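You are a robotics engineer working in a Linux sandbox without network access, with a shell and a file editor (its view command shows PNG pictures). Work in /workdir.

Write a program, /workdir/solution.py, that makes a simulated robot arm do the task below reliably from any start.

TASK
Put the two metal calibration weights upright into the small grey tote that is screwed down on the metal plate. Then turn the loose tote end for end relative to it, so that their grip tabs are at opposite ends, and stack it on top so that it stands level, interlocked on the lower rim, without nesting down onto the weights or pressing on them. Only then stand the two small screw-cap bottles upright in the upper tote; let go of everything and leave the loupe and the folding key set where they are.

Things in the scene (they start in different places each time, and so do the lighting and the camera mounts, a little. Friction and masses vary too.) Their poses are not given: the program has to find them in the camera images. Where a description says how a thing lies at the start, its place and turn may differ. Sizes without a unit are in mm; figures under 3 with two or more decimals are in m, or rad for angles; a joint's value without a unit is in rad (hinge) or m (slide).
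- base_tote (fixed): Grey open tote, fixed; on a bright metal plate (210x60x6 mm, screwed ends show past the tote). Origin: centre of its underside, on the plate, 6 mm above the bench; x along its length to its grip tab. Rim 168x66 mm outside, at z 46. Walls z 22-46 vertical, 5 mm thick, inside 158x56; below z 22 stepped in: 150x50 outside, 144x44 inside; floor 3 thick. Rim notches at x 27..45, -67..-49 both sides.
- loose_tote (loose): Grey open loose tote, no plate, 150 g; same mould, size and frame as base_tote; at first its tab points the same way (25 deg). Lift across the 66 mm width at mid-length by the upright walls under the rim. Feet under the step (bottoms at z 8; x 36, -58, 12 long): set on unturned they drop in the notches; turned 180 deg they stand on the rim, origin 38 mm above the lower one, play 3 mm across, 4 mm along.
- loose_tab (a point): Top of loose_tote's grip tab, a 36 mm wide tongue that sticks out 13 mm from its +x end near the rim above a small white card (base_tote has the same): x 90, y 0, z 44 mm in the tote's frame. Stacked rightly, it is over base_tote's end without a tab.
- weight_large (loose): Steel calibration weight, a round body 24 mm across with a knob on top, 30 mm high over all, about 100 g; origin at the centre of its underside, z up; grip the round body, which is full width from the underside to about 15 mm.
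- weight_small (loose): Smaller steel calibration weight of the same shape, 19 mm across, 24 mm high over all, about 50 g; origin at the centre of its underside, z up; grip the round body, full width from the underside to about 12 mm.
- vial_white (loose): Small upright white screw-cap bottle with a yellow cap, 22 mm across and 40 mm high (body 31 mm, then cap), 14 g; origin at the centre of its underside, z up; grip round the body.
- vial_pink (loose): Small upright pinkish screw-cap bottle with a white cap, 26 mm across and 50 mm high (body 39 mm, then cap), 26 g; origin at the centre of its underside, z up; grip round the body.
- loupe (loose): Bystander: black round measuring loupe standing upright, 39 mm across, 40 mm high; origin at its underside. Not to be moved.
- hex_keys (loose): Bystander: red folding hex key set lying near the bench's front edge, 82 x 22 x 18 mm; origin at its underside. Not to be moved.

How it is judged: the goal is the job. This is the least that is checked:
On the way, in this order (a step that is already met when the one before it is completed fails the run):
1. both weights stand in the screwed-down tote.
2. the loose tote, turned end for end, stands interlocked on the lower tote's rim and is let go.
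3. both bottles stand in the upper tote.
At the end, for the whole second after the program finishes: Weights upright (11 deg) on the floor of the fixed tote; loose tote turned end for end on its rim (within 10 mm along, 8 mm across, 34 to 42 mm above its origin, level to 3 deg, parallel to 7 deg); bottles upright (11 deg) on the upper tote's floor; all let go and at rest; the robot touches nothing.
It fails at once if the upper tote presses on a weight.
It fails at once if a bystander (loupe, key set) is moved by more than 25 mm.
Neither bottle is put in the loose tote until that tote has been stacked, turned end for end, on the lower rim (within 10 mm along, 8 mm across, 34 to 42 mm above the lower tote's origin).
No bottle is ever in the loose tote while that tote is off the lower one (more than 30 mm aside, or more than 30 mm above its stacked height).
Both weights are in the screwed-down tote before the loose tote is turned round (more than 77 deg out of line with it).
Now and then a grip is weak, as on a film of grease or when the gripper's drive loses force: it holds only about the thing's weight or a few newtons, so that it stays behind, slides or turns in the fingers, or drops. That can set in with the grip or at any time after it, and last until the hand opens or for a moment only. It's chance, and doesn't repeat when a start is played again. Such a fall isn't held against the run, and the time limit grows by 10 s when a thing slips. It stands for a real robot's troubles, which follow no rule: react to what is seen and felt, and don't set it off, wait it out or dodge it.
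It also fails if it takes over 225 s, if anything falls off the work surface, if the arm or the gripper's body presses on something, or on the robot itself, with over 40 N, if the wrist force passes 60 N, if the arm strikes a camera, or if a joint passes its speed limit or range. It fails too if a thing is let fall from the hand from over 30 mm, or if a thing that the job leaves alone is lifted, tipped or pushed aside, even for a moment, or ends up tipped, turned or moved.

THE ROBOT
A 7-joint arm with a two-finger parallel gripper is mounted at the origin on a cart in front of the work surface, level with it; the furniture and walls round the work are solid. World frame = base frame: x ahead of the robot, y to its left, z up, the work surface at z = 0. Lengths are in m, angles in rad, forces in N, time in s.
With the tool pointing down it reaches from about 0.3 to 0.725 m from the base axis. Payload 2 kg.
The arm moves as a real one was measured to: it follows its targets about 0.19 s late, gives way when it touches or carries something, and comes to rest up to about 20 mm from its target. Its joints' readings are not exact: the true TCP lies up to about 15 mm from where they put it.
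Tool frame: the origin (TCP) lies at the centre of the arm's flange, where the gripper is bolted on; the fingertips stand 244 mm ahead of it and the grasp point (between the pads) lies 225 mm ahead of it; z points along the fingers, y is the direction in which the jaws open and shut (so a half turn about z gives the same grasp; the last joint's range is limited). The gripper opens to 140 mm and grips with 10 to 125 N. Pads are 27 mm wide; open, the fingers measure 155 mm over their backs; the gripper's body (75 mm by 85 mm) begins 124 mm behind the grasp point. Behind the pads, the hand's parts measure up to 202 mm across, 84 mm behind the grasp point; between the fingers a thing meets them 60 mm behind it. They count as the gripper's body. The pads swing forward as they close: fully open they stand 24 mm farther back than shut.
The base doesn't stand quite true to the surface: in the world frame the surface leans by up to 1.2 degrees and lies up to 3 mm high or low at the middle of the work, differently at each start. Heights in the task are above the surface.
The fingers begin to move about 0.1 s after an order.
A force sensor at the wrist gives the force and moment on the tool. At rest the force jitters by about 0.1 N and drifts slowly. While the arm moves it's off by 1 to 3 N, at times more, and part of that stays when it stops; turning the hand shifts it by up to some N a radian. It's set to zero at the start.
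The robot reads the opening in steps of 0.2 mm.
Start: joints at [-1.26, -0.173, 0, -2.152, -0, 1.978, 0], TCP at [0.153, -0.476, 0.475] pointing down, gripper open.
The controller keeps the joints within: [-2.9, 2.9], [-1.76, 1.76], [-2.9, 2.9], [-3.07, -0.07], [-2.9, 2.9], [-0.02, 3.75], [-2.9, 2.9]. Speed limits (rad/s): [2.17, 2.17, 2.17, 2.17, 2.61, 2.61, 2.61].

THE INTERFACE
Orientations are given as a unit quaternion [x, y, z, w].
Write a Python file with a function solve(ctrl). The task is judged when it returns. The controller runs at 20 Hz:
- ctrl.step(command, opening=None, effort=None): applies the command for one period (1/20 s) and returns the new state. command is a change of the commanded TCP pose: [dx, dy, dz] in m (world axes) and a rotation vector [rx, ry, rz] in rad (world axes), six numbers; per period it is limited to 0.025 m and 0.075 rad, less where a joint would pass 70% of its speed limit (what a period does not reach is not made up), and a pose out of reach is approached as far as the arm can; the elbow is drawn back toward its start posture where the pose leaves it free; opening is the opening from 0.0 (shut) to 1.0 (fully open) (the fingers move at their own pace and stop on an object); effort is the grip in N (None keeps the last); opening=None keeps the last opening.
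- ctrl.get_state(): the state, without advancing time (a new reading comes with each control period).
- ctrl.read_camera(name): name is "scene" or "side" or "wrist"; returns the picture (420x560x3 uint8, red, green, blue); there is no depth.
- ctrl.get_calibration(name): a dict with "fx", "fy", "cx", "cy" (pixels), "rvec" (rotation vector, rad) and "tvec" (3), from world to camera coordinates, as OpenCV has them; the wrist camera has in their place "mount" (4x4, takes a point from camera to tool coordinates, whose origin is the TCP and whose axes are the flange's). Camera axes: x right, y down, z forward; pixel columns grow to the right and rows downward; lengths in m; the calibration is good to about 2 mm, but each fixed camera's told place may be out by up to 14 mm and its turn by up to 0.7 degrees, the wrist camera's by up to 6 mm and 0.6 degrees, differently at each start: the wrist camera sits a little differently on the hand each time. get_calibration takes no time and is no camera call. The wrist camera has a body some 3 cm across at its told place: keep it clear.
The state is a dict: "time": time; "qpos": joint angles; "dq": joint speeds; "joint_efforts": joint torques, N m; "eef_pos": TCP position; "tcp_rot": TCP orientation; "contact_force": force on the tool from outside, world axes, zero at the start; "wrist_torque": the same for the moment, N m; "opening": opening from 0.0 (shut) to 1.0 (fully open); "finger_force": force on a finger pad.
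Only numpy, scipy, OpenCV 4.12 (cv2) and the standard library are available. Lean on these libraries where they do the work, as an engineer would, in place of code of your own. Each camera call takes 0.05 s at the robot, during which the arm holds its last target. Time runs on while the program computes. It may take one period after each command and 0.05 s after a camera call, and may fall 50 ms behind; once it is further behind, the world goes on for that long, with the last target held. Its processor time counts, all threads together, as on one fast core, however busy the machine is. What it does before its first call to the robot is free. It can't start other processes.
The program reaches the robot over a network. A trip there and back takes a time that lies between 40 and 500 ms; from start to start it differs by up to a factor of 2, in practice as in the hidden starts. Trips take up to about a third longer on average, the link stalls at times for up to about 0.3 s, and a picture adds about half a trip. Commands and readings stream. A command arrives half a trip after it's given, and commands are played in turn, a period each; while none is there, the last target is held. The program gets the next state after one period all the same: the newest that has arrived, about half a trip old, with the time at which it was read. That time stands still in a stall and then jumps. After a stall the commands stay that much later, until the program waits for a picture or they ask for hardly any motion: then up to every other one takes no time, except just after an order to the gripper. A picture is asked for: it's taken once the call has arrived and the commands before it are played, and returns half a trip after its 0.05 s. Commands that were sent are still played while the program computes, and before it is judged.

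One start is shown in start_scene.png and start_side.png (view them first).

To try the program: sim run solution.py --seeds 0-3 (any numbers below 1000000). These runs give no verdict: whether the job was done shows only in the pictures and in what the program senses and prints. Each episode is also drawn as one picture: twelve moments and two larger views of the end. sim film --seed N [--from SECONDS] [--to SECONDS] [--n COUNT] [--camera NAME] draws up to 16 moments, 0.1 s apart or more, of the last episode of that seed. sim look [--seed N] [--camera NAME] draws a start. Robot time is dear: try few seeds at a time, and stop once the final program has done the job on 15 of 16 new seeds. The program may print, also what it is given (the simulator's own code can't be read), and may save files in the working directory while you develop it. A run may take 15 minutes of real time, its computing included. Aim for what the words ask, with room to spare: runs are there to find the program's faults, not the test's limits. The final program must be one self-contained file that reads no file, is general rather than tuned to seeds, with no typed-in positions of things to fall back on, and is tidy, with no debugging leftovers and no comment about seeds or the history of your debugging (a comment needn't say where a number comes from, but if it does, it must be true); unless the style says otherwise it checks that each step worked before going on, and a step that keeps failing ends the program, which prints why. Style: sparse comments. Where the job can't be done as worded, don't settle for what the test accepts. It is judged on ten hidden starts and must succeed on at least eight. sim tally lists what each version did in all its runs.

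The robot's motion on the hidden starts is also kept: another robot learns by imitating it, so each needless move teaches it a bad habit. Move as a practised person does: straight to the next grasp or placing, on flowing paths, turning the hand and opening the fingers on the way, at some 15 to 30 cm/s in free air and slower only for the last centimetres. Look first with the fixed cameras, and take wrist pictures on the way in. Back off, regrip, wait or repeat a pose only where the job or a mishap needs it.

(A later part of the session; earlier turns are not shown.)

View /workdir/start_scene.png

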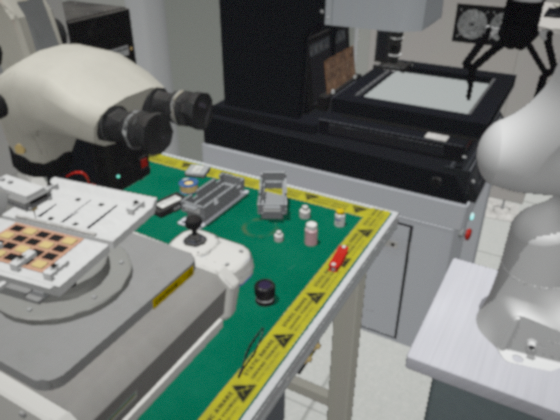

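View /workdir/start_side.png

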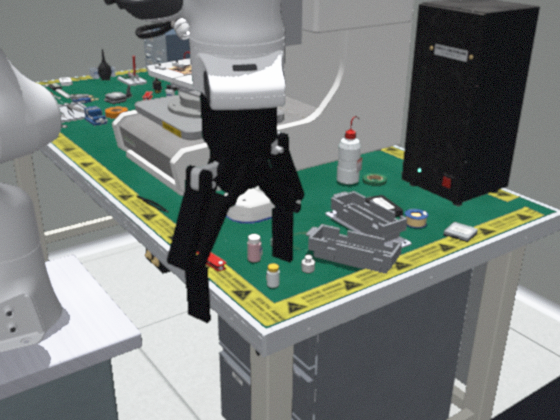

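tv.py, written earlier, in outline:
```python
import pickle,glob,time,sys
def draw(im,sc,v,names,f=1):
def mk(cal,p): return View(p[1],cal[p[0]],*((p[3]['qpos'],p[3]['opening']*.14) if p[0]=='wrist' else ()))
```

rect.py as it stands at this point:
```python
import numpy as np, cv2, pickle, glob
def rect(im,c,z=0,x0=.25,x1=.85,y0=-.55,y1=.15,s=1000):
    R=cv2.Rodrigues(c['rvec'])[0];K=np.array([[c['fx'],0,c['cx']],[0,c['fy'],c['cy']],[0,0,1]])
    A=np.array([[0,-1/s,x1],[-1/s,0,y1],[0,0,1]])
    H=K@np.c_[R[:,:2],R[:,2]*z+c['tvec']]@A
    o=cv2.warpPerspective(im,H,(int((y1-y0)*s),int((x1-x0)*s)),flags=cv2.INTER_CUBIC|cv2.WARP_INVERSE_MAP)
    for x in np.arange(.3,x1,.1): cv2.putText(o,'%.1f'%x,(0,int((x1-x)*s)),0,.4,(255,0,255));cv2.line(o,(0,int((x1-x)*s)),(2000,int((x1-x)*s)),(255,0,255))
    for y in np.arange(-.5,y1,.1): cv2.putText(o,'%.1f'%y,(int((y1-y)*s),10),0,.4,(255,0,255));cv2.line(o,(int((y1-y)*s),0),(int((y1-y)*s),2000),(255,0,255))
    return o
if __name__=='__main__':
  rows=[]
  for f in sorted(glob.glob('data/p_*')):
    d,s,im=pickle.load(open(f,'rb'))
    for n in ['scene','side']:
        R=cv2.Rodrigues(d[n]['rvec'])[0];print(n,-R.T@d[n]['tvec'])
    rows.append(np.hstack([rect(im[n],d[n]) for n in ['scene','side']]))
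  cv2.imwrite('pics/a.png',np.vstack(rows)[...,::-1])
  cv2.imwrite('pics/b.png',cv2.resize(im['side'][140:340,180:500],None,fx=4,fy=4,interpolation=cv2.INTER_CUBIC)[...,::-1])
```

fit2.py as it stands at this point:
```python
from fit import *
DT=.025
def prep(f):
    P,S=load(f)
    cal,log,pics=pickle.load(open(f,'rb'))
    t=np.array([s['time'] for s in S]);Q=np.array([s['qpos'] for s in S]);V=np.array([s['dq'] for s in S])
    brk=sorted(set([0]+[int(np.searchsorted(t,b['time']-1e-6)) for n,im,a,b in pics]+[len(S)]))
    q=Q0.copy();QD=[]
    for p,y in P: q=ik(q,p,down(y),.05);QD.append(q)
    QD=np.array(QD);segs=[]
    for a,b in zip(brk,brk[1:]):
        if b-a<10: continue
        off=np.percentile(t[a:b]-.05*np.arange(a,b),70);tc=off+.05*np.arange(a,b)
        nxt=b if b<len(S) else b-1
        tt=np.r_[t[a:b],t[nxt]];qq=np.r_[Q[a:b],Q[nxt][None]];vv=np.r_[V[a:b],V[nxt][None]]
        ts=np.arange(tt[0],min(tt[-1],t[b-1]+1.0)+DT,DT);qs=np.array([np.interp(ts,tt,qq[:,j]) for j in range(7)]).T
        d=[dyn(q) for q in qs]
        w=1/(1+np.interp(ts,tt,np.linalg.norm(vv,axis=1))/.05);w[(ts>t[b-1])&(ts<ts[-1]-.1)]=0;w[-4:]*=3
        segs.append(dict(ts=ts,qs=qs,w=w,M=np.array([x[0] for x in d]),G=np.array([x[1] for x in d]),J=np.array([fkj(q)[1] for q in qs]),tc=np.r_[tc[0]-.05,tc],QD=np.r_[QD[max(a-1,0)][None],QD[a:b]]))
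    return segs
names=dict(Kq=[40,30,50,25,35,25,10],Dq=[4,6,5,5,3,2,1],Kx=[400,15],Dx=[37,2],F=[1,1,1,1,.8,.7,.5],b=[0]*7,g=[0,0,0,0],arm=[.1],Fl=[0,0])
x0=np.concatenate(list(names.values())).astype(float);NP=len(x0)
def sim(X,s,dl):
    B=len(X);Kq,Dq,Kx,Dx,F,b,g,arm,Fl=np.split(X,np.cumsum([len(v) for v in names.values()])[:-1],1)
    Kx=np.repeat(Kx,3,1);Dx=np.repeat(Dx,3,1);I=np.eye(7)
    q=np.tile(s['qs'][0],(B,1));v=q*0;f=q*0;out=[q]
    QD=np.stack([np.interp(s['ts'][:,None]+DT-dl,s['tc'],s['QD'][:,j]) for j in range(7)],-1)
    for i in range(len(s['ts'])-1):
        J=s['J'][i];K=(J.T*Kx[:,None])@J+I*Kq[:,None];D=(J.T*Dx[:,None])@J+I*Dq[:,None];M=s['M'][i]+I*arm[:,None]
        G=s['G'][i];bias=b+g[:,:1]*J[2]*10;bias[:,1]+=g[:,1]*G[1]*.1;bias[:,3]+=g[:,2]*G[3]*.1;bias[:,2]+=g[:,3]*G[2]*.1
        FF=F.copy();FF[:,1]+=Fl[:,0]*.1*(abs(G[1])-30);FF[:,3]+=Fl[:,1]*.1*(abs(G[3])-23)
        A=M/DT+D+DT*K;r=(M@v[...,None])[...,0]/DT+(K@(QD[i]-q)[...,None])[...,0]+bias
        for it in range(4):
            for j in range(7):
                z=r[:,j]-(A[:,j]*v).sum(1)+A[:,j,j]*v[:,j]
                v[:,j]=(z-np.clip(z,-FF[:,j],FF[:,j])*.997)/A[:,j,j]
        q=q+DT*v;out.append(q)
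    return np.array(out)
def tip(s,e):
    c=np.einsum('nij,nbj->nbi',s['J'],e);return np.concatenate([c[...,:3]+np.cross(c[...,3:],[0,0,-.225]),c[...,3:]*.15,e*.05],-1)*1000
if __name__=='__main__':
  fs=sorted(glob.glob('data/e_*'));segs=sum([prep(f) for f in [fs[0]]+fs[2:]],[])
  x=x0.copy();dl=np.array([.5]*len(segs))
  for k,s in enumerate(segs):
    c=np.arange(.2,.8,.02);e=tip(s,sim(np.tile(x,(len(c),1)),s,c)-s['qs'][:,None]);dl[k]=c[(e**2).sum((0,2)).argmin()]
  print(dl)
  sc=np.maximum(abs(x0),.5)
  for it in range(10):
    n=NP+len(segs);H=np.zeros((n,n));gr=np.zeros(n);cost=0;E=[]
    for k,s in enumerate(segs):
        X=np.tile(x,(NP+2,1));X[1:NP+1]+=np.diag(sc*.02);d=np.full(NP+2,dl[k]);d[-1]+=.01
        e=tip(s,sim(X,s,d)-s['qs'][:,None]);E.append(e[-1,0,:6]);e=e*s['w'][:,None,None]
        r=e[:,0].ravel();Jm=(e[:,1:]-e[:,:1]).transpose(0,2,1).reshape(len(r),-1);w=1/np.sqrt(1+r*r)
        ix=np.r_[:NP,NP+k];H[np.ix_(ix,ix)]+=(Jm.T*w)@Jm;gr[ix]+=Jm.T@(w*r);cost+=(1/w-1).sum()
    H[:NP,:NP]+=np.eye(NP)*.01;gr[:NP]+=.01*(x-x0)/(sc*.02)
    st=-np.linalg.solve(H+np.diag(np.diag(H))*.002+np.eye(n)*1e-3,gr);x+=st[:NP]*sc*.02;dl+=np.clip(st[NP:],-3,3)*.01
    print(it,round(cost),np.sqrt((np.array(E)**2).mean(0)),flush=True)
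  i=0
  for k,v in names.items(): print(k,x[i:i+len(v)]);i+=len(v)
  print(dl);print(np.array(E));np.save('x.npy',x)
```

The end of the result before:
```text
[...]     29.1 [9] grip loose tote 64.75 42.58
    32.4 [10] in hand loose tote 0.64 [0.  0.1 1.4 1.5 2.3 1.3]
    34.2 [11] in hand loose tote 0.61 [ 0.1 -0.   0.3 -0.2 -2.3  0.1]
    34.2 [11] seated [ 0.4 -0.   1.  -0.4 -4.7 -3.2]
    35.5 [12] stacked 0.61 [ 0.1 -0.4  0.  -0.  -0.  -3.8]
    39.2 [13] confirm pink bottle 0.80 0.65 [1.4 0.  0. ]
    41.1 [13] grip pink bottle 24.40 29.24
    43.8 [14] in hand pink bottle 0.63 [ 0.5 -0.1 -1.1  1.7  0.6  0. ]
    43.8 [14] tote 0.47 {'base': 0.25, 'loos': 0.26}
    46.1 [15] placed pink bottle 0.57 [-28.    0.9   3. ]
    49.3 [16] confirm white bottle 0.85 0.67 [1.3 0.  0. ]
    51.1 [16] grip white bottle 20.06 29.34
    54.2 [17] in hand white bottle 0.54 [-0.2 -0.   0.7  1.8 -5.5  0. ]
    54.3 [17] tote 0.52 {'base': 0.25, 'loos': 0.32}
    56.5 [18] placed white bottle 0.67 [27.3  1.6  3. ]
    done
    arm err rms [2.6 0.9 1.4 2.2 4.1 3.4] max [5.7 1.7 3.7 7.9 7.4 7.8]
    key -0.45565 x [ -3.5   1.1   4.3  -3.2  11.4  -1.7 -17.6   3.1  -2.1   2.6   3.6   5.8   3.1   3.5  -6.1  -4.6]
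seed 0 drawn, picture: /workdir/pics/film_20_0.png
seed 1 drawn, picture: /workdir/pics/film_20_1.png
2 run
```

```bash
cd /workdir; cat > show.py <<'E'
from tv import *
import sys
f=glob.glob('data/r*%s*'%sys.argv[1])[0];cal,steps,pics,logs,err,syncs=pickle.load(open(f,'rb'))
ix=[int(a) for a in sys.argv[2:]] or range(3,len(pics));O=[]
for i in ix:
    im=pics[i][1].copy()
    if len(ix)>9: im=im[60:380,100:460].copy()
    cv2.putText(im,str(i),(5,20),0,.7,(255,0,255),2);O.append(im)
n=4 if len(ix)>9 else 3
while len(O)%n:O.append(O[0]*0)
cv2.imwrite('pics/a.png',np.vstack([np.hstack(O[i:i+n]) for i in range(0,len(O),n)])[...,::-1])
E
python3 show.py 43988; python3 -c "
from tv import *
cal,steps,pics,logs,err,syncs=pickle.load(open('data/r-0.43988.pkl','rb'))
for e,k in zip(err,syncs): print(k,'%.1f'%steps[k-1][2]['time'],e)
for i in range(syncs[1],syncs[4]): s=steps[i][2];print(i,'%.2f'%s['time'],(tcp(steps[i][3])@TIP)[:3,3]*1000,(tcp(s['qpos'])@TIP)[:3,3]*1000,s['contact_force'],'%.1f %.1f'%(s['opening']*140,s['finger_force']),steps[i][1]['opening'])
"
```

View /workdir/pics/a.png

View /workdir/pics/film_20_0.png

```text
46 3.5 [ 2.55  0.28  1.25  0.85 -1.24  4.72]
80 6.7 [ 0.   -1.57 -1.9   0.17 -1.68 -0.04]
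113 9.2 [ 0.68 -0.65 -1.14  0.01 -1.28 -2.22]
148 10.9 [ 2.62 -0.54 -1.38 -3.85  1.8  -0.41]
176 13.2 [ 2.04 -0.93  2.64  0.18 -6.38 -2.07]
214 16.1 [ 0.78 -0.26 -1.65  1.61 -3.23 -0.39]
245 18.4 [ 2.01  1.45  0.11  0.31 -5.21  2.88]
277 20.0 [ 3.33 -2.15 -1.33  0.03  1.38 -0.54]
305 22.1 [ 1.94  0.46  0.97  0.63 -5.13  0.38]
340 25.0 [ 4.18 -1.67 -0.45 -6.04 -1.72 -3.51]
378 27.8 [ 1.86  0.35 -0.48  4.38 -3.09  5.54]
439 30.9 [-2.19  0.05 -0.95  8.62 -2.27  0.87]
458 32.9 [ 0.7  -0.22  1.65 -0.94 -0.93 -1.84]
465 34.0 [-0.05 -0.1  -0.06  0.03  0.91  0.09]
518 37.3 [ 1.08  0.16 -1.36 -0.77 -2.93  0.39]
554 39.9 [ 1.5   0.17 -0.61 -2.66 -3.67  0.54]
588 41.6 [ 4.62 -3.09 -1.6  -6.11  2.19 -2.94]
616 43.8 [ 1.68 -0.88  0.63  0.08 -4.94  1.86]
656 46.6 [ 1.01 -1.27 -1.41 -0.7  -2.42  1.62]
691 49.1 [ 1.49  0.22 -0.66  0.28 -3.48  1.19]
724 50.7 [ 5.1  -1.12 -1.38  0.41  2.94  1.32]
752 53.1 [ 2.28  0.22  2.17  0.43 -6.48  1.46]
80 7.58 [ 399.51 -236.56   54.42] [ 399.55 -236.6    54.47] [-2.76 -1.11 -0.09] 42.0 0.0 None
81 7.63 [ 399.3  -236.18   54.13] [ 399.56 -236.6    54.47] [-2.84 -1.15 -0.12] 42.0 0.0 None
82 7.68 [ 398.92 -235.49   53.35] [ 399.56 -236.61   54.47] [-2.95 -1.11 -0.2 ] 42.0 0.0 None
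83 7.74 [ 398.56 -234.8    51.93] [ 399.56 -236.6    54.47] [-2.86 -1.02 -0.19] 42.0 0.0 None
84 7.79 [ 398.4  -234.42   49.76] [ 399.55 -236.6    54.46] [-2.75 -1.03 -0.34] 42.0 0.0 None
85 7.83 [ 398.42 -234.35   46.83] [ 399.56 -236.6    54.47] [-2.94 -1.08 -0.13] 42.0 0.0 None
86 7.84 [ 398.5  -234.34   43.2 ] [ 399.55 -236.59   54.47] [-2.76 -1.08 -0.26] 42.0 0.0 None
87 7.89 [ 398.59 -234.34   38.99] [ 399.56 -236.6    54.47] [-2.75 -1.08 -0.23] 42.0 0.0 None
88 7.94 [ 398.69 -234.33   34.42] [ 399.55 -236.6    54.46] [-2.81 -0.93 -0.16] 42.0 0.0 None
89 8.04 [ 398.79 -234.33   29.73] [ 399.56 -236.6    54.47] [-2.95 -0.93 -0.26] 42.0 0.0 None
90 8.09 [ 398.89 -234.32   25.16] [ 399.55 -236.6    54.46] [-2.81 -0.94 -0.18] 42.0 0.0 None
91 8.14 [ 398.98 -234.31   20.95] [ 399.55 -236.59   54.46] [-2.77 -1.07 -0.05] 42.0 0.0 None
92 8.19 [ 399.06 -234.31   17.32] [ 399.49 -236.51   54.4 ] [-2.7  -1.26  0.2 ] 42.0 0.0 None
93 8.23 [ 399.12 -234.3    14.39] [ 399.48 -236.1    54.12] [-2.79 -1.45  0.51] 42.0 0.0 None
94 8.28 [ 399.17 -234.3    12.23] [ 399.28 -235.4    53.26] [-2.88 -1.1   0.44] 42.0 0.0 None
95 8.34 [ 399.2  -234.3    10.82] [ 399.07 -234.66   51.27] [-3.28 -1.18  1.39] 42.0 0.0 None
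96 8.39 [ 399.22 -234.29   10.05] [ 399.04 -234.63   48.57] [-3.26 -1.11  1.02] 42.0 0.0 None
97 8.44 [ 399.23 -234.29    9.76] [ 399.2  -234.85   44.9 ] [-3.36 -1.41  0.63] 42.0 0.0 None
98 8.50 [ 399.23 -234.29    9.71] [ 399.39 -234.94   39.54] [-2.63 -0.91  0.31] 42.0 0.0 None
99 8.55 [ 399.23 -234.29    9.71] [ 399.47 -234.93   34.33] [-2.92 -1.14  0.02] 42.0 0.0 0.0
100 8.59 [ 399.23 -234.29    9.71] [ 399.48 -234.88   29.82] [-2.88 -1.27 -0.62] 42.0 0.0 None
101 8.64 [ 399.23 -234.29    9.71] [ 399.45 -234.84   24.49] [-3.14 -1.79 -0.34] 42.0 0.0 None
102 8.68 [ 399.23 -234.29    9.71] [ 399.43 -234.83   20.36] [-2.95 -1.45 -1.  ] 42.0 0.0 None
103 8.68 [ 399.23 -234.29    9.71] [ 399.43 -234.83   20.36] [-2.95 -1.45 -1.  ] 42.0 0.0 None
104 8.72 [ 399.23 -234.29    9.71] [ 399.38 -234.81   16.68] [-2.42 -1.16 -0.38] 42.0 0.0 None
105 8.78 [ 399.23 -234.29    9.71] [ 399.37 -234.83   13.09] [-2.   -1.27 -0.92] 42.0 0.0 None
106 8.88 [ 399.23 -234.29    9.71] [ 399.4  -234.87    8.94] [-3.01 -1.2  -1.  ] 42.0 0.0 None
107 8.93 [ 399.23 -234.29    9.71] [ 399.43 -234.91    8.34] [-3.02 -1.18 -0.31] 42.0 0.0 None
108 9.00 [ 399.23 -234.29    9.71] [ 399.63 -235.      8.37] [-2.95 -1.31 -0.2 ] 42.0 0.0 None
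109 9.05 [ 399.23 -234.29    9.71] [ 399.67 -234.96    8.37] [-3.05 -1.46 -0.16] 42.0 0.0 None
110 9.09 [ 399.23 -234.29    9.71] [ 399.7  -234.93    8.38] [-3.13 -1.3   0.14] 39.7 0.0 None
111 9.14 [ 399.23 -234.29    9.71] [ 399.72 -234.88    8.38] [-3.11 -1.09  0.01] 28.0 0.0 None
112 9.18 [ 399.23 -234.29    9.71] [ 399.93 -234.95    8.58] [-3.37 -1.33 -0.19] 21.7 29.4 None
113 9.23 [ 399.93 -234.95    8.67] [ 400.01 -235.07    8.72] [-2.77 -1.44 -1.59] 21.7 29.4 None
114 9.28 [ 399.92 -234.94    9.24] [ 399.99 -235.07    8.71] [-2.92 -1.45 -0.6 ] 21.7 29.4 None
115 9.31 [ 399.89 -234.94   10.72] [ 399.99 -235.08    8.71] [-2.9  -1.59 -1.37] 21.7 29.4 None
116 9.36 [ 399.83 -234.94   13.45] [ 400.   -235.05    8.72] [-2.83 -1.21 -0.89] 21.7 29.4 None
117 9.41 [ 399.75 -234.95   17.57] [ 400.05 -234.98    8.72] [-3.08 -1.25 -0.92] 21.7 29.4 None
118 9.45 [ 399.63 -234.95   23.1 ] [ 400.08 -234.9     8.72] [-3.04 -1.26 -1.39] 21.7 29.4 None
119 9.52 [ 399.48 -234.96   29.87] [ 400.16 -234.78    8.72] [-3.01 -1.41 -1.38] 21.7 29.4 None
120 9.54 [ 399.32 -234.97   37.54] [ 400.19 -234.72    8.71] [-2.96 -1.3  -1.57] 21.7 29.4 None
121 9.57 [ 399.14 -234.98   45.71] [ 400.23 -234.67    8.72] [-2.79 -1.44 -1.09] 21.7 29.4 None
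122 9.62 [ 399.03 -234.92   53.88] [ 400.26 -234.59    8.71] [-2.8  -1.29 -1.1 ] 21.7 29.4 None
123 9.72 [ 399.31 -234.47   61.56] [ 400.32 -234.47    8.7 ] [-3.01 -1.56 -1.32] 21.7 29.4 None
124 9.78 [ 400.36 -233.24   68.33] [ 400.34 -234.44    8.7 ] [-3.06 -1.62 -1.1 ] 21.7 29.4 None
125 9.85 [ 402.49 -230.93   73.87] [ 400.24 -234.35    8.8 ] [-2.73 -1.49 -1.34] 21.7 29.4 None
126 9.90 [ 405.9  -227.33   78.01] [ 399.95 -234.15    9.43] [-3.23 -1.31 -2.12] 21.7 29.4 None
127 9.93 [ 410.74 -222.3    80.76] [ 399.72 -234.01   10.44] [-3.34 -1.3  -2.43] 21.7 29.4 None
128 9.98 [ 417.   -215.82   82.29] [ 399.39 -233.8    13.19] [-3.4  -1.17 -3.1 ] 21.7 29.4 None
129 10.03 [ 424.6  -207.98   82.91] [ 399.12 -233.61   17.7 ] [-2.98 -0.26 -3.68] 21.7 29.4 None
130 10.09 [ 433.33 -198.99   83.05] [ 398.92 -233.47   25.27] [-2.64 -0.91 -2.48] 21.7 29.4 None
131 10.14 [ 442.9  -189.13   83.12] [ 398.86 -233.43   33.46] [-2.7  -0.67 -3.01] 21.7 29.4 None
132 10.19 [ 452.96 -178.76   83.19] [ 398.88 -233.42   42.73] [-3.17 -0.45 -1.72] 21.7 29.4 None
133 10.24 [ 463.17 -168.25   83.27] [ 398.97 -233.49   52.49] [-3.69 -0.41 -0.91] 21.7 29.4 None
134 10.28 [ 473.24 -157.88   83.23] [ 399.13 -233.51   60.46] [-3.33 -1.75 -1.04] 21.7 29.4 None
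135 10.33 [ 482.81 -148.02   82.64] [ 399.58 -233.31   69.24] [-3.11 -1.83 -0.95] 21.7 29.4 None
136 10.38 [ 491.55 -139.04   81.33] [ 400.73 -232.43   76.62] [-4.05 -2.06 -0.54] 21.7 29.4 None
137 10.44 [ 499.18 -131.2    79.71] [ 403.64 -229.68   82.92] [-4.54 -1.87 -0.01] 21.7 29.4 None
138 10.49 [ 505.49 -124.72   78.39] [ 407.9  -225.34   86.17] [-4.17 -3.32 -0.22] 21.7 29.4 None
139 10.54 [ 510.39 -119.69   77.76] [ 413.68 -218.87   87.88] [-3.67 -3.11  0.02] 21.7 29.4 None
140 10.59 [ 513.89 -116.08   77.68] [ 421.16 -210.38   88.24] [-4.15 -2.3  -0.12] 21.7 29.4 None
141 10.64 [ 516.12 -113.78   77.7 ] [ 430.26 -200.48   87.41] [-3.4  -3.5  -0.87] 21.7 29.4 None
142 10.69 [ 517.32 -112.55   77.71] [ 440.44 -189.54   85.96] [-2.65 -1.91 -0.57] 21.7 29.4 None
143 10.74 [ 517.77 -112.08   77.72] [ 451.4  -177.75   84.54] [-2.62 -1.84 -1.46] 21.7 29.4 None
144 10.78 [ 517.84 -112.01   77.72] [ 458.91 -169.73   83.79] [-3.66 -1.67 -1.23] 21.7 29.4 None
145 10.82 [ 517.84 -112.01   77.72] [ 470.13 -157.97   83.02] [-2.8  -1.6  -1.77] 21.7 29.4 None
146 10.88 [ 517.84 -112.01   77.72] [ 480.94 -146.93   82.56] [-2.69 -0.71 -1.54] 21.7 29.4 None
147 10.92 [ 517.84 -112.01   77.72] [ 489.44 -138.59   82.12] [-1.38 -0.46 -1.24] 21.7 29.4 None
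148 11.89 [ 520.39 -112.51   76.33] [ 520.5  -112.4    76.36] [-2.28 -0.86 -1.74] 21.7 29.4 None
149 11.94 [ 519.91 -112.08   76.04] [ 520.51 -112.4    76.36] [-2.55 -0.51 -1.57] 21.7 29.4 None
150 11.99 [ 519.03 -111.29   75.26] [ 520.5  -112.41   76.36] [-2.43 -0.65 -1.53] 21.7 29.4 None
151 12.04 [ 518.16 -110.49   73.83] [ 520.5  -112.45   76.37] [-2.6  -0.79 -1.58] 21.7 29.4 None
152 12.09 [ 517.71 -110.03   71.62] [ 520.49 -112.47   76.36] [-2.33 -0.7  -1.49] 21.7 29.4 None
153 12.16 [ 517.66 -109.92   68.58] [ 520.48 -112.5    76.36] [-2.58 -0.58 -1.61] 21.7 29.4 None
154 12.21 [ 517.71 -109.87   64.72] [ 520.47 -112.51   76.36] [-2.75 -0.77 -1.5 ] 21.7 29.4 None
155 12.26 [ 517.78 -109.82   60.13] [ 520.48 -112.5    76.37] [-2.43 -0.71 -1.65] 21.7 29.4 None
156 12.31 [ 517.85 -109.75   54.98] [ 520.48 -112.52   76.37] [-2.67 -0.73 -1.54] 21.7 29.4 None
157 12.36 [ 517.92 -109.68   49.45] [ 520.49 -112.51   76.36] [-2.42 -0.84 -1.88] 21.7 29.4 None
158 12.38 [ 518.   -109.61   43.81] [ 520.48 -112.51   76.37] [-2.59 -0.63 -1.85] 21.7 29.4 None
159 12.43 [ 518.07 -109.54   38.28] [ 520.54 -112.44   76.34] [-2.26 -0.71 -1.68] 21.7 29.4 None
160 12.47 [ 518.14 -109.47   33.13] [ 520.49 -111.94   76.1 ] [-2.31 -0.71 -1.01] 21.7 29.4 None
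161 12.54 [ 518.2  -109.41   28.54] [ 519.63 -111.09   75.42] [-2.2  -0.73 -1.1 ] 21.7 29.4 None
162 12.59 [ 518.25 -109.35   24.68] [ 518.69 -110.35   74.5 ] [-2.92 -0.39 -0.57] 21.7 29.4 None
163 12.64 [ 518.3  -109.31   21.64] [ 517.94 -109.74   72.9 ] [-3.06 -0.42 -0.54] 21.7 29.4 None
164 12.69 [ 518.32 -109.28   19.44] [ 517.68 -109.5    70.55] [-3.16 -0.72 -0.61] 21.7 29.4 None
165 12.75 [ 518.34 -109.25   18.02] [ 517.98 -109.84   66.62] [-3.25 -0.74  0.12] 21.7 29.4 None
166 12.80 [ 518.35 -109.24   17.26] [ 518.33 -110.61   62.17] [-2.56 -0.55 -0.59] 21.7 29.4 None
167 12.85 [ 518.36 -109.23   16.97] [ 518.57 -111.12   56.77] [-3.   -0.95 -0.47] 21.7 29.4 None
168 12.90 [ 518.36 -109.23   16.93] [ 518.68 -111.31   50.69] [-2.73 -0.9  -1.26] 21.7 29.4 None
169 12.95 [ 518.36 -109.23   16.93] [ 518.68 -111.33   44.28] [-2.64 -1.39 -0.97] 21.7 29.4 0.2714285714285714
170 13.01 [ 518.36 -109.23   16.93] [ 518.64 -111.25   36.88] [-2.25 -1.32 -1.36] 21.7 29.4 None
171 13.06 [ 518.36 -109.23   16.93] [ 518.57 -111.16   30.98] [-2.41 -0.69 -1.54] 21.7 29.4 None
172 13.09 [ 518.36 -109.23   16.93] [ 518.56 -111.11   27.46] [-2.5  -0.5  -1.98] 21.7 29.4 None
173 13.14 [ 518.36 -109.23   16.93] [ 518.54 -111.04   22.92] [-2.48 -1.33 -1.98] 21.7 29.4 None
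174 13.19 [ 518.36 -109.23   16.93] [ 518.57 -111.     19.46] [-9.77  0.84 28.31] 21.7 33.0 None
175 13.23 [ 518.36 -109.23   16.93] [ 519.48 -111.33   19.78] [-2.12 -0.75  0.02] 21.7 29.4 None
```

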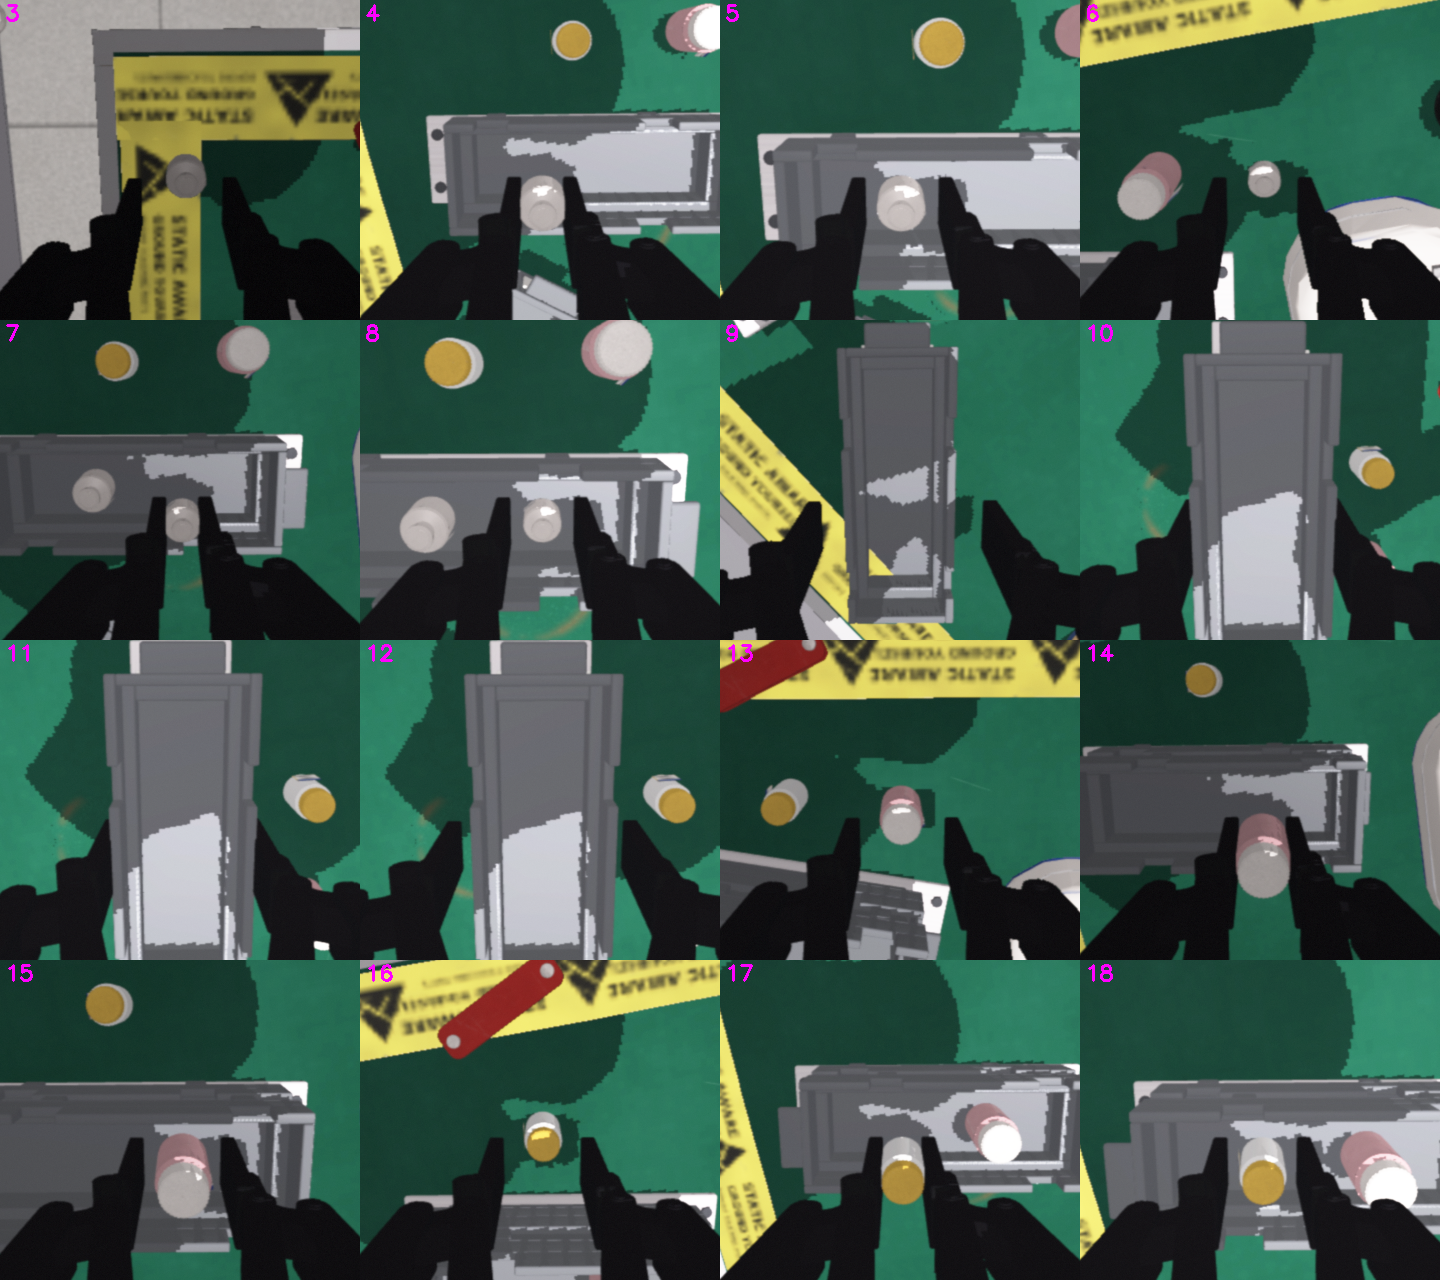

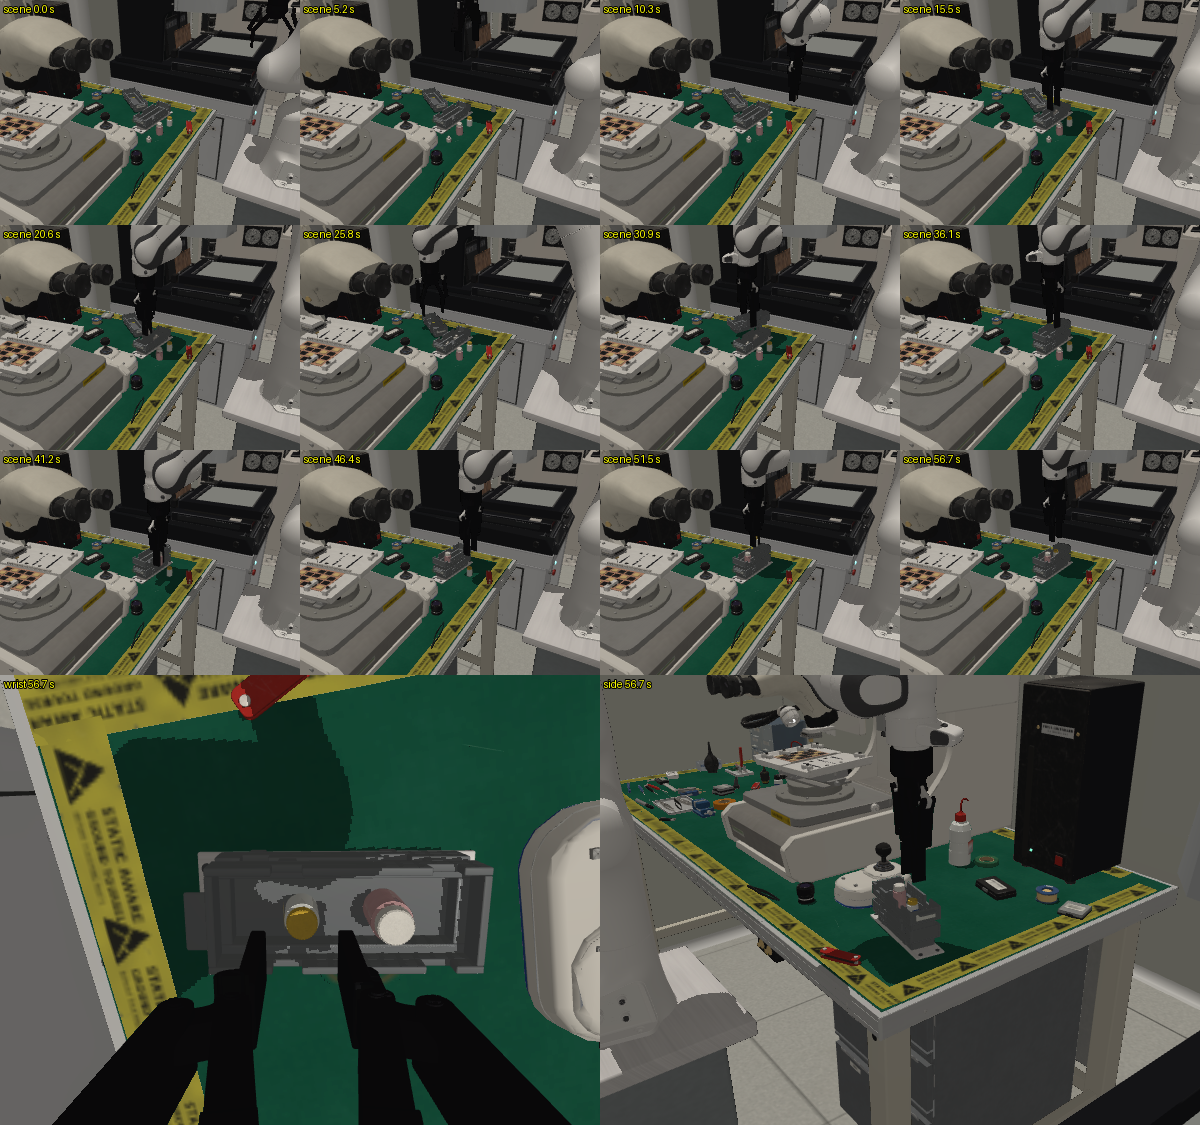

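```bash
cd /workdir; cat > fit3.py <<'E'
import fit2
from fit2 import *
DT=fit2.DT
def prep3(f,k=.05):
    cal,steps,pics,logs,err,syncs=pickle.load(open(f,'rb'))
    S=[s[2] for s in steps];t=np.array([s['time'] for s in S]);Q=np.array([s['qpos'] for s in S]);V=np.array([s['dq'] for s in S]);L=np.array([s[5] for s in steps])
    T=fkj(Q0)[0];p,R=T[:3,3].copy(),T[:3,:3];q=Q0.copy();QD=[]
    for s in steps: p=p+s[0][:3];R=Ro.from_rotvec(s[0][3:]).as_matrix()@R;q=ik(q,p,R,k);QD.append(q)
    QD=np.array(QD);prep3.d=abs(QD-np.array([s[4] for s in steps])).max(0)
    brk=sorted(set([0]+list(syncs)));segs=[];after={p[5]:p[3] for p in pics}
    for a,b in zip(brk,brk[1:]):
        if b-a<15: continue
        s0=after.get(a,S[a-1]);s1=after.get(b,S[b-1])
        off=np.percentile(t[a:b]-.05*np.arange(a,b),70);tc=off+.05*np.arange(a,b)
        tt=np.r_[s0['time']-1e-3,t[a:b],s1['time']+1e-3];qq=np.r_[[s0['qpos']],Q[a:b],[s1['qpos']]];vv=np.r_[[s0['dq']],V[a:b],[s1['dq']]]
        ts=np.arange(max(tt[0],t[a]-.05),tt[-1]+DT,DT);qs=np.array([np.interp(ts,tt,qq[:,j]) for j in range(7)]).T
        d=[dyn(q) for q in qs]
        w=1/(1+np.interp(ts,tt,np.linalg.norm(vv,axis=1))/.08);w[(ts>t[b-1])&(ts<ts[-1]-.1)]=0;w[-4:]*=3
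        placing=L[a]>0 and tipz(qs[-1])<tipz(qs[0])-.015
        if placing: w[np.array([tipz(q) for q in qs])<tipz(qs[-1])+.004]=0
        J=np.array([fkj(q)[1] for q in qs])
        segs.append(dict(ts=ts,qs=qs,w=w,M=np.array([x[0] for x in d]),G=np.array([x[1] for x in d]),J=J,load=L[a+1],placing=placing,tc=np.r_[tc[0]-.05,tc],QD=np.r_[QD[max(a-1,0)][None],QD[a:b]]))
    return segs
tipz=lambda q:fkj(q)[0][2,3]
if __name__=='__main__':
  segs=[]
  for f in sys.argv[1:]: segs+=prep3(f);print(np.degrees(prep3.d))
  segs+=prep(sorted(glob.glob('data/e_*'))[2])
  x=np.load('x.npy');dl=np.array([.5]*len(segs))
  for k,s in enumerate(segs):
    c=np.arange(.2,.9,.02);e=tip(s,sim(np.tile(x,(len(c),1)),s,c)-s['qs'][:,None]);dl[k]=c[((e*(s['w']>0)[:,None,None])**2).sum((0,2)).argmin()]
  sc=np.maximum(abs(x0),.5)
  for it in range(9):
    n=NP+len(segs);H=np.zeros((n,n));gr=np.zeros(n);cost=0;E=[]
    for k,s in enumerate(segs):
        X=np.tile(x,(NP+2,1));X[1:NP+1]+=np.diag(sc*.02);d=np.full(NP+2,dl[k]);d[-1]+=.01
        e=tip(s,sim(X,s,d)-s['qs'][:,None])
        if not s.get('placing'):E.append(e[-1,0,:6])
        e=e*s['w'][:,None,None]
        r=e[:,0].ravel();Jm=(e[:,1:]-e[:,:1]).transpose(0,2,1).reshape(len(r),-1);w=1/np.sqrt(1+r*r)
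        ix=np.r_[:NP,NP+k];H[np.ix_(ix,ix)]+=(Jm.T*w)@Jm;gr[ix]+=Jm.T@(w*r);cost+=(1/w-1).sum()
    H[:NP,:NP]+=np.eye(NP)*.01;gr[:NP]+=.01*(x-x0)/(sc*.02)
    st=-np.linalg.solve(H+np.diag(np.diag(H))*.001+np.eye(n)*1e-3,gr);x+=st[:NP]*sc*.02;dl+=np.clip(st[NP:],-3,3)*.01
    print(it,round(cost),np.sqrt((np.array(E)**2).mean(0)),flush=True)
  i=0;np.set_printoptions(precision=3)
  for k,v in names.items(): print(k,x[i:i+len(v)]);i+=len(v)
  print(dl);print(np.array(E).round(1));np.save('x2.npy',x)
E
sed -i "s/bias=b+g\[:,:1\]\*J\[2\]\*10;/bias=b+g[:,:1]*J[2]*10-J[2]*9.81*s.get('load',0);/" fit2.py;  export OMP_NUM_THREADS=1 OPENBLAS_NUM_THREADS=1; python3 fit3.py data/r*.pkl
```

```text
[2.12 0.05 2.12 0.   0.51 0.01 0.38]
[1.32 0.05 1.36 0.01 0.81 0.05 0.45]
0 1498 [1.48 0.77 0.59 0.39 0.45 0.25]
1 1189 [1.14 0.66 0.54 0.35 0.34 0.18]
2 1163 [1.05 0.65 0.54 0.35 0.34 0.17]
3 1160 [1.02 0.65 0.53 0.35 0.34 0.17]
4 1160 [1.   0.64 0.53 0.35 0.34 0.17]
5 1159 [1.   0.64 0.53 0.35 0.34 0.17]
6 1161 [1.   0.64 0.53 0.35 0.34 0.17]
7 1160 [0.99 0.64 0.53 0.35 0.34 0.17]
8 1161 [0.99 0.64 0.53 0.35 0.34 0.17]
Kq [16.241 25.273 23.872 20.046 35.546 20.955 10.649]
Dq [3.984 6.037 8.173 5.294 2.082 1.741 1.643]
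Kx [446.336  16.606]
Dx [45.966  2.411]
F [0.704 1.131 0.535 0.966 0.881 0.683 0.602]
b [ 0.04   0.076 -0.021  0.2    0.213  0.156 -0.054]
g [-0.297 -0.023 -0.053 -0.287]
arm [0.148]
Fl [ 0.117 -0.157]
[0.529 0.578 0.557 0.563 0.555 0.561 0.557 0.584 0.547 0.593 0.566 0.72  0.541 0.531 0.543 0.586 0.555 0.577 0.549 0.541 0.56  0.584 0.633 0.593 0.652 0.588 0.632 0.585 0.64  0.582 0.583 0.617 0.631 0.563 0.608 0.623
 0.64  0.619 0.623 0.665 0.63  0.586 0.545 0.53  0.531 0.554 0.555 0.564 0.537 0.498 0.519 0.544 0.539 0.561 0.507 0.546 0.524 0.543]
[[-1.2 -0.6 -0.6 -0.5  0.2 -0.1]
 [ 0.5  0.7  0.4 -0.3 -0.3  0. ]
 [-0.  -0.   0.1  0.2  0.   0. ]
 [-1.4  0.3  0.7  0.  -0.1  0. ]
 [-0.2 -0.1  0.7  0.1  0.2 -0.4]
 [-1.1 -1.  -1.3  0.1  0.7 -0.2]
 [-2.1  1.2  0.4  0.3  0.  -0. ]
 [-0.5  0.7 -0.4  0.7  0.2  0.2]
 [-1.3 -0.1  0.2 -0.1  0.6 -0.7]
 [ 2.2 -0.2  1.6 -0.2 -0.5 -0.3]
 [-0.4 -0.4  0.4 -0.1  0.2 -0.2]
 [-0.5  0.1 -0.3  0.2  0.3  0. ]
 [-2.3  1.6  0.1  0.4  0.   0.4]
 [-0.3  1.   0.3  0.1  0.1 -0. ]
 [-0.4  0.2 -0.3  0.1  0.3 -0.1]
 [-2.5  0.8 -0.3  0.1 -0.  -0.1]
 [-1.1 -0.7 -0.5 -0.6  0.1 -0.1]
 [ 0.5 -0.7  0.7 -0.4 -0.6 -0.1]
 [-0.8 -0.8 -0.5 -0.   0.4 -0.1]
 [-1.4  0.7  0.   1.3  0.3 -0. ]
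 [-0.8  0.7 -0.2  0.4  0.7 -0. ]
 [-1.3 -0.8 -0.7  0.5  0.6 -0. ]
 [-0.9  0.6  0.   0.1  0.3  0. ]
 [ 1.7 -1.3  0.2  0.1  0.3 -0.3]
 [-0.6 -0.3 -1.2 -0.2  0.4 -0.1]
 [ 0.8  0.9  0.6 -0.1 -0.6 -0.1]
 [-0.5  1.   0.4  0.7  0.2 -0. ]
 [-0.8 -0.5 -0.9 -0.3  0.5 -0.1]
 [-1.5  0.2  0.4 -0.7  0.4  0. ]
 [-0.6 -0.6  0.5  0.2  0.2 -0.1]
 [-0.5  1.  -0.4  0.3  0.4  0. ]
 [-0.3  0.6  0.2 -0.1  0.1  0. ]
 [ 0.1 -0.5  0.4 -0.1 -0.   0.3]
 [ 0.6  0.2  0.2  0.2 -0.4 -0.1]
 [ 0.  -0.3  0.1 -0.1  0.1  0.1]
 [-0.1 -0.1 -0.   0.2  0.3  0.3]
 [-0.   0.  -0.1  0.1  0.1 -0. ]
 [ 0.3  0.2 -0.2  0.2 -0.3 -0. ]
 [ 0.   0.7  0.3  0.6  0.   0. ]
 [ 0.5 -0.2  0.7  0.1 -0.1  0. ]
 [ 0.6 -0.1  0.5  0.1 -0.2  0.1]
 [ 1.1 -0.2  0.5 -0.  -0.2  0. ]
 [ 1.1 -0.5  0.6 -0.2 -0.4  0. ]
 [ 0.5 -0.6  0.2 -0.3 -0.5 -0.1]
 [ 0.6 -0.3  0.4 -0.  -0.2 -0.1]
 [ 0.2 -0.2  0.  -0.   0.2 -0. ]
 [ 0.  -0.7 -0.   0.   0.  -0.1]
 [ 0.2  0.3  0.  -0.  -0.1  0. ]]
```

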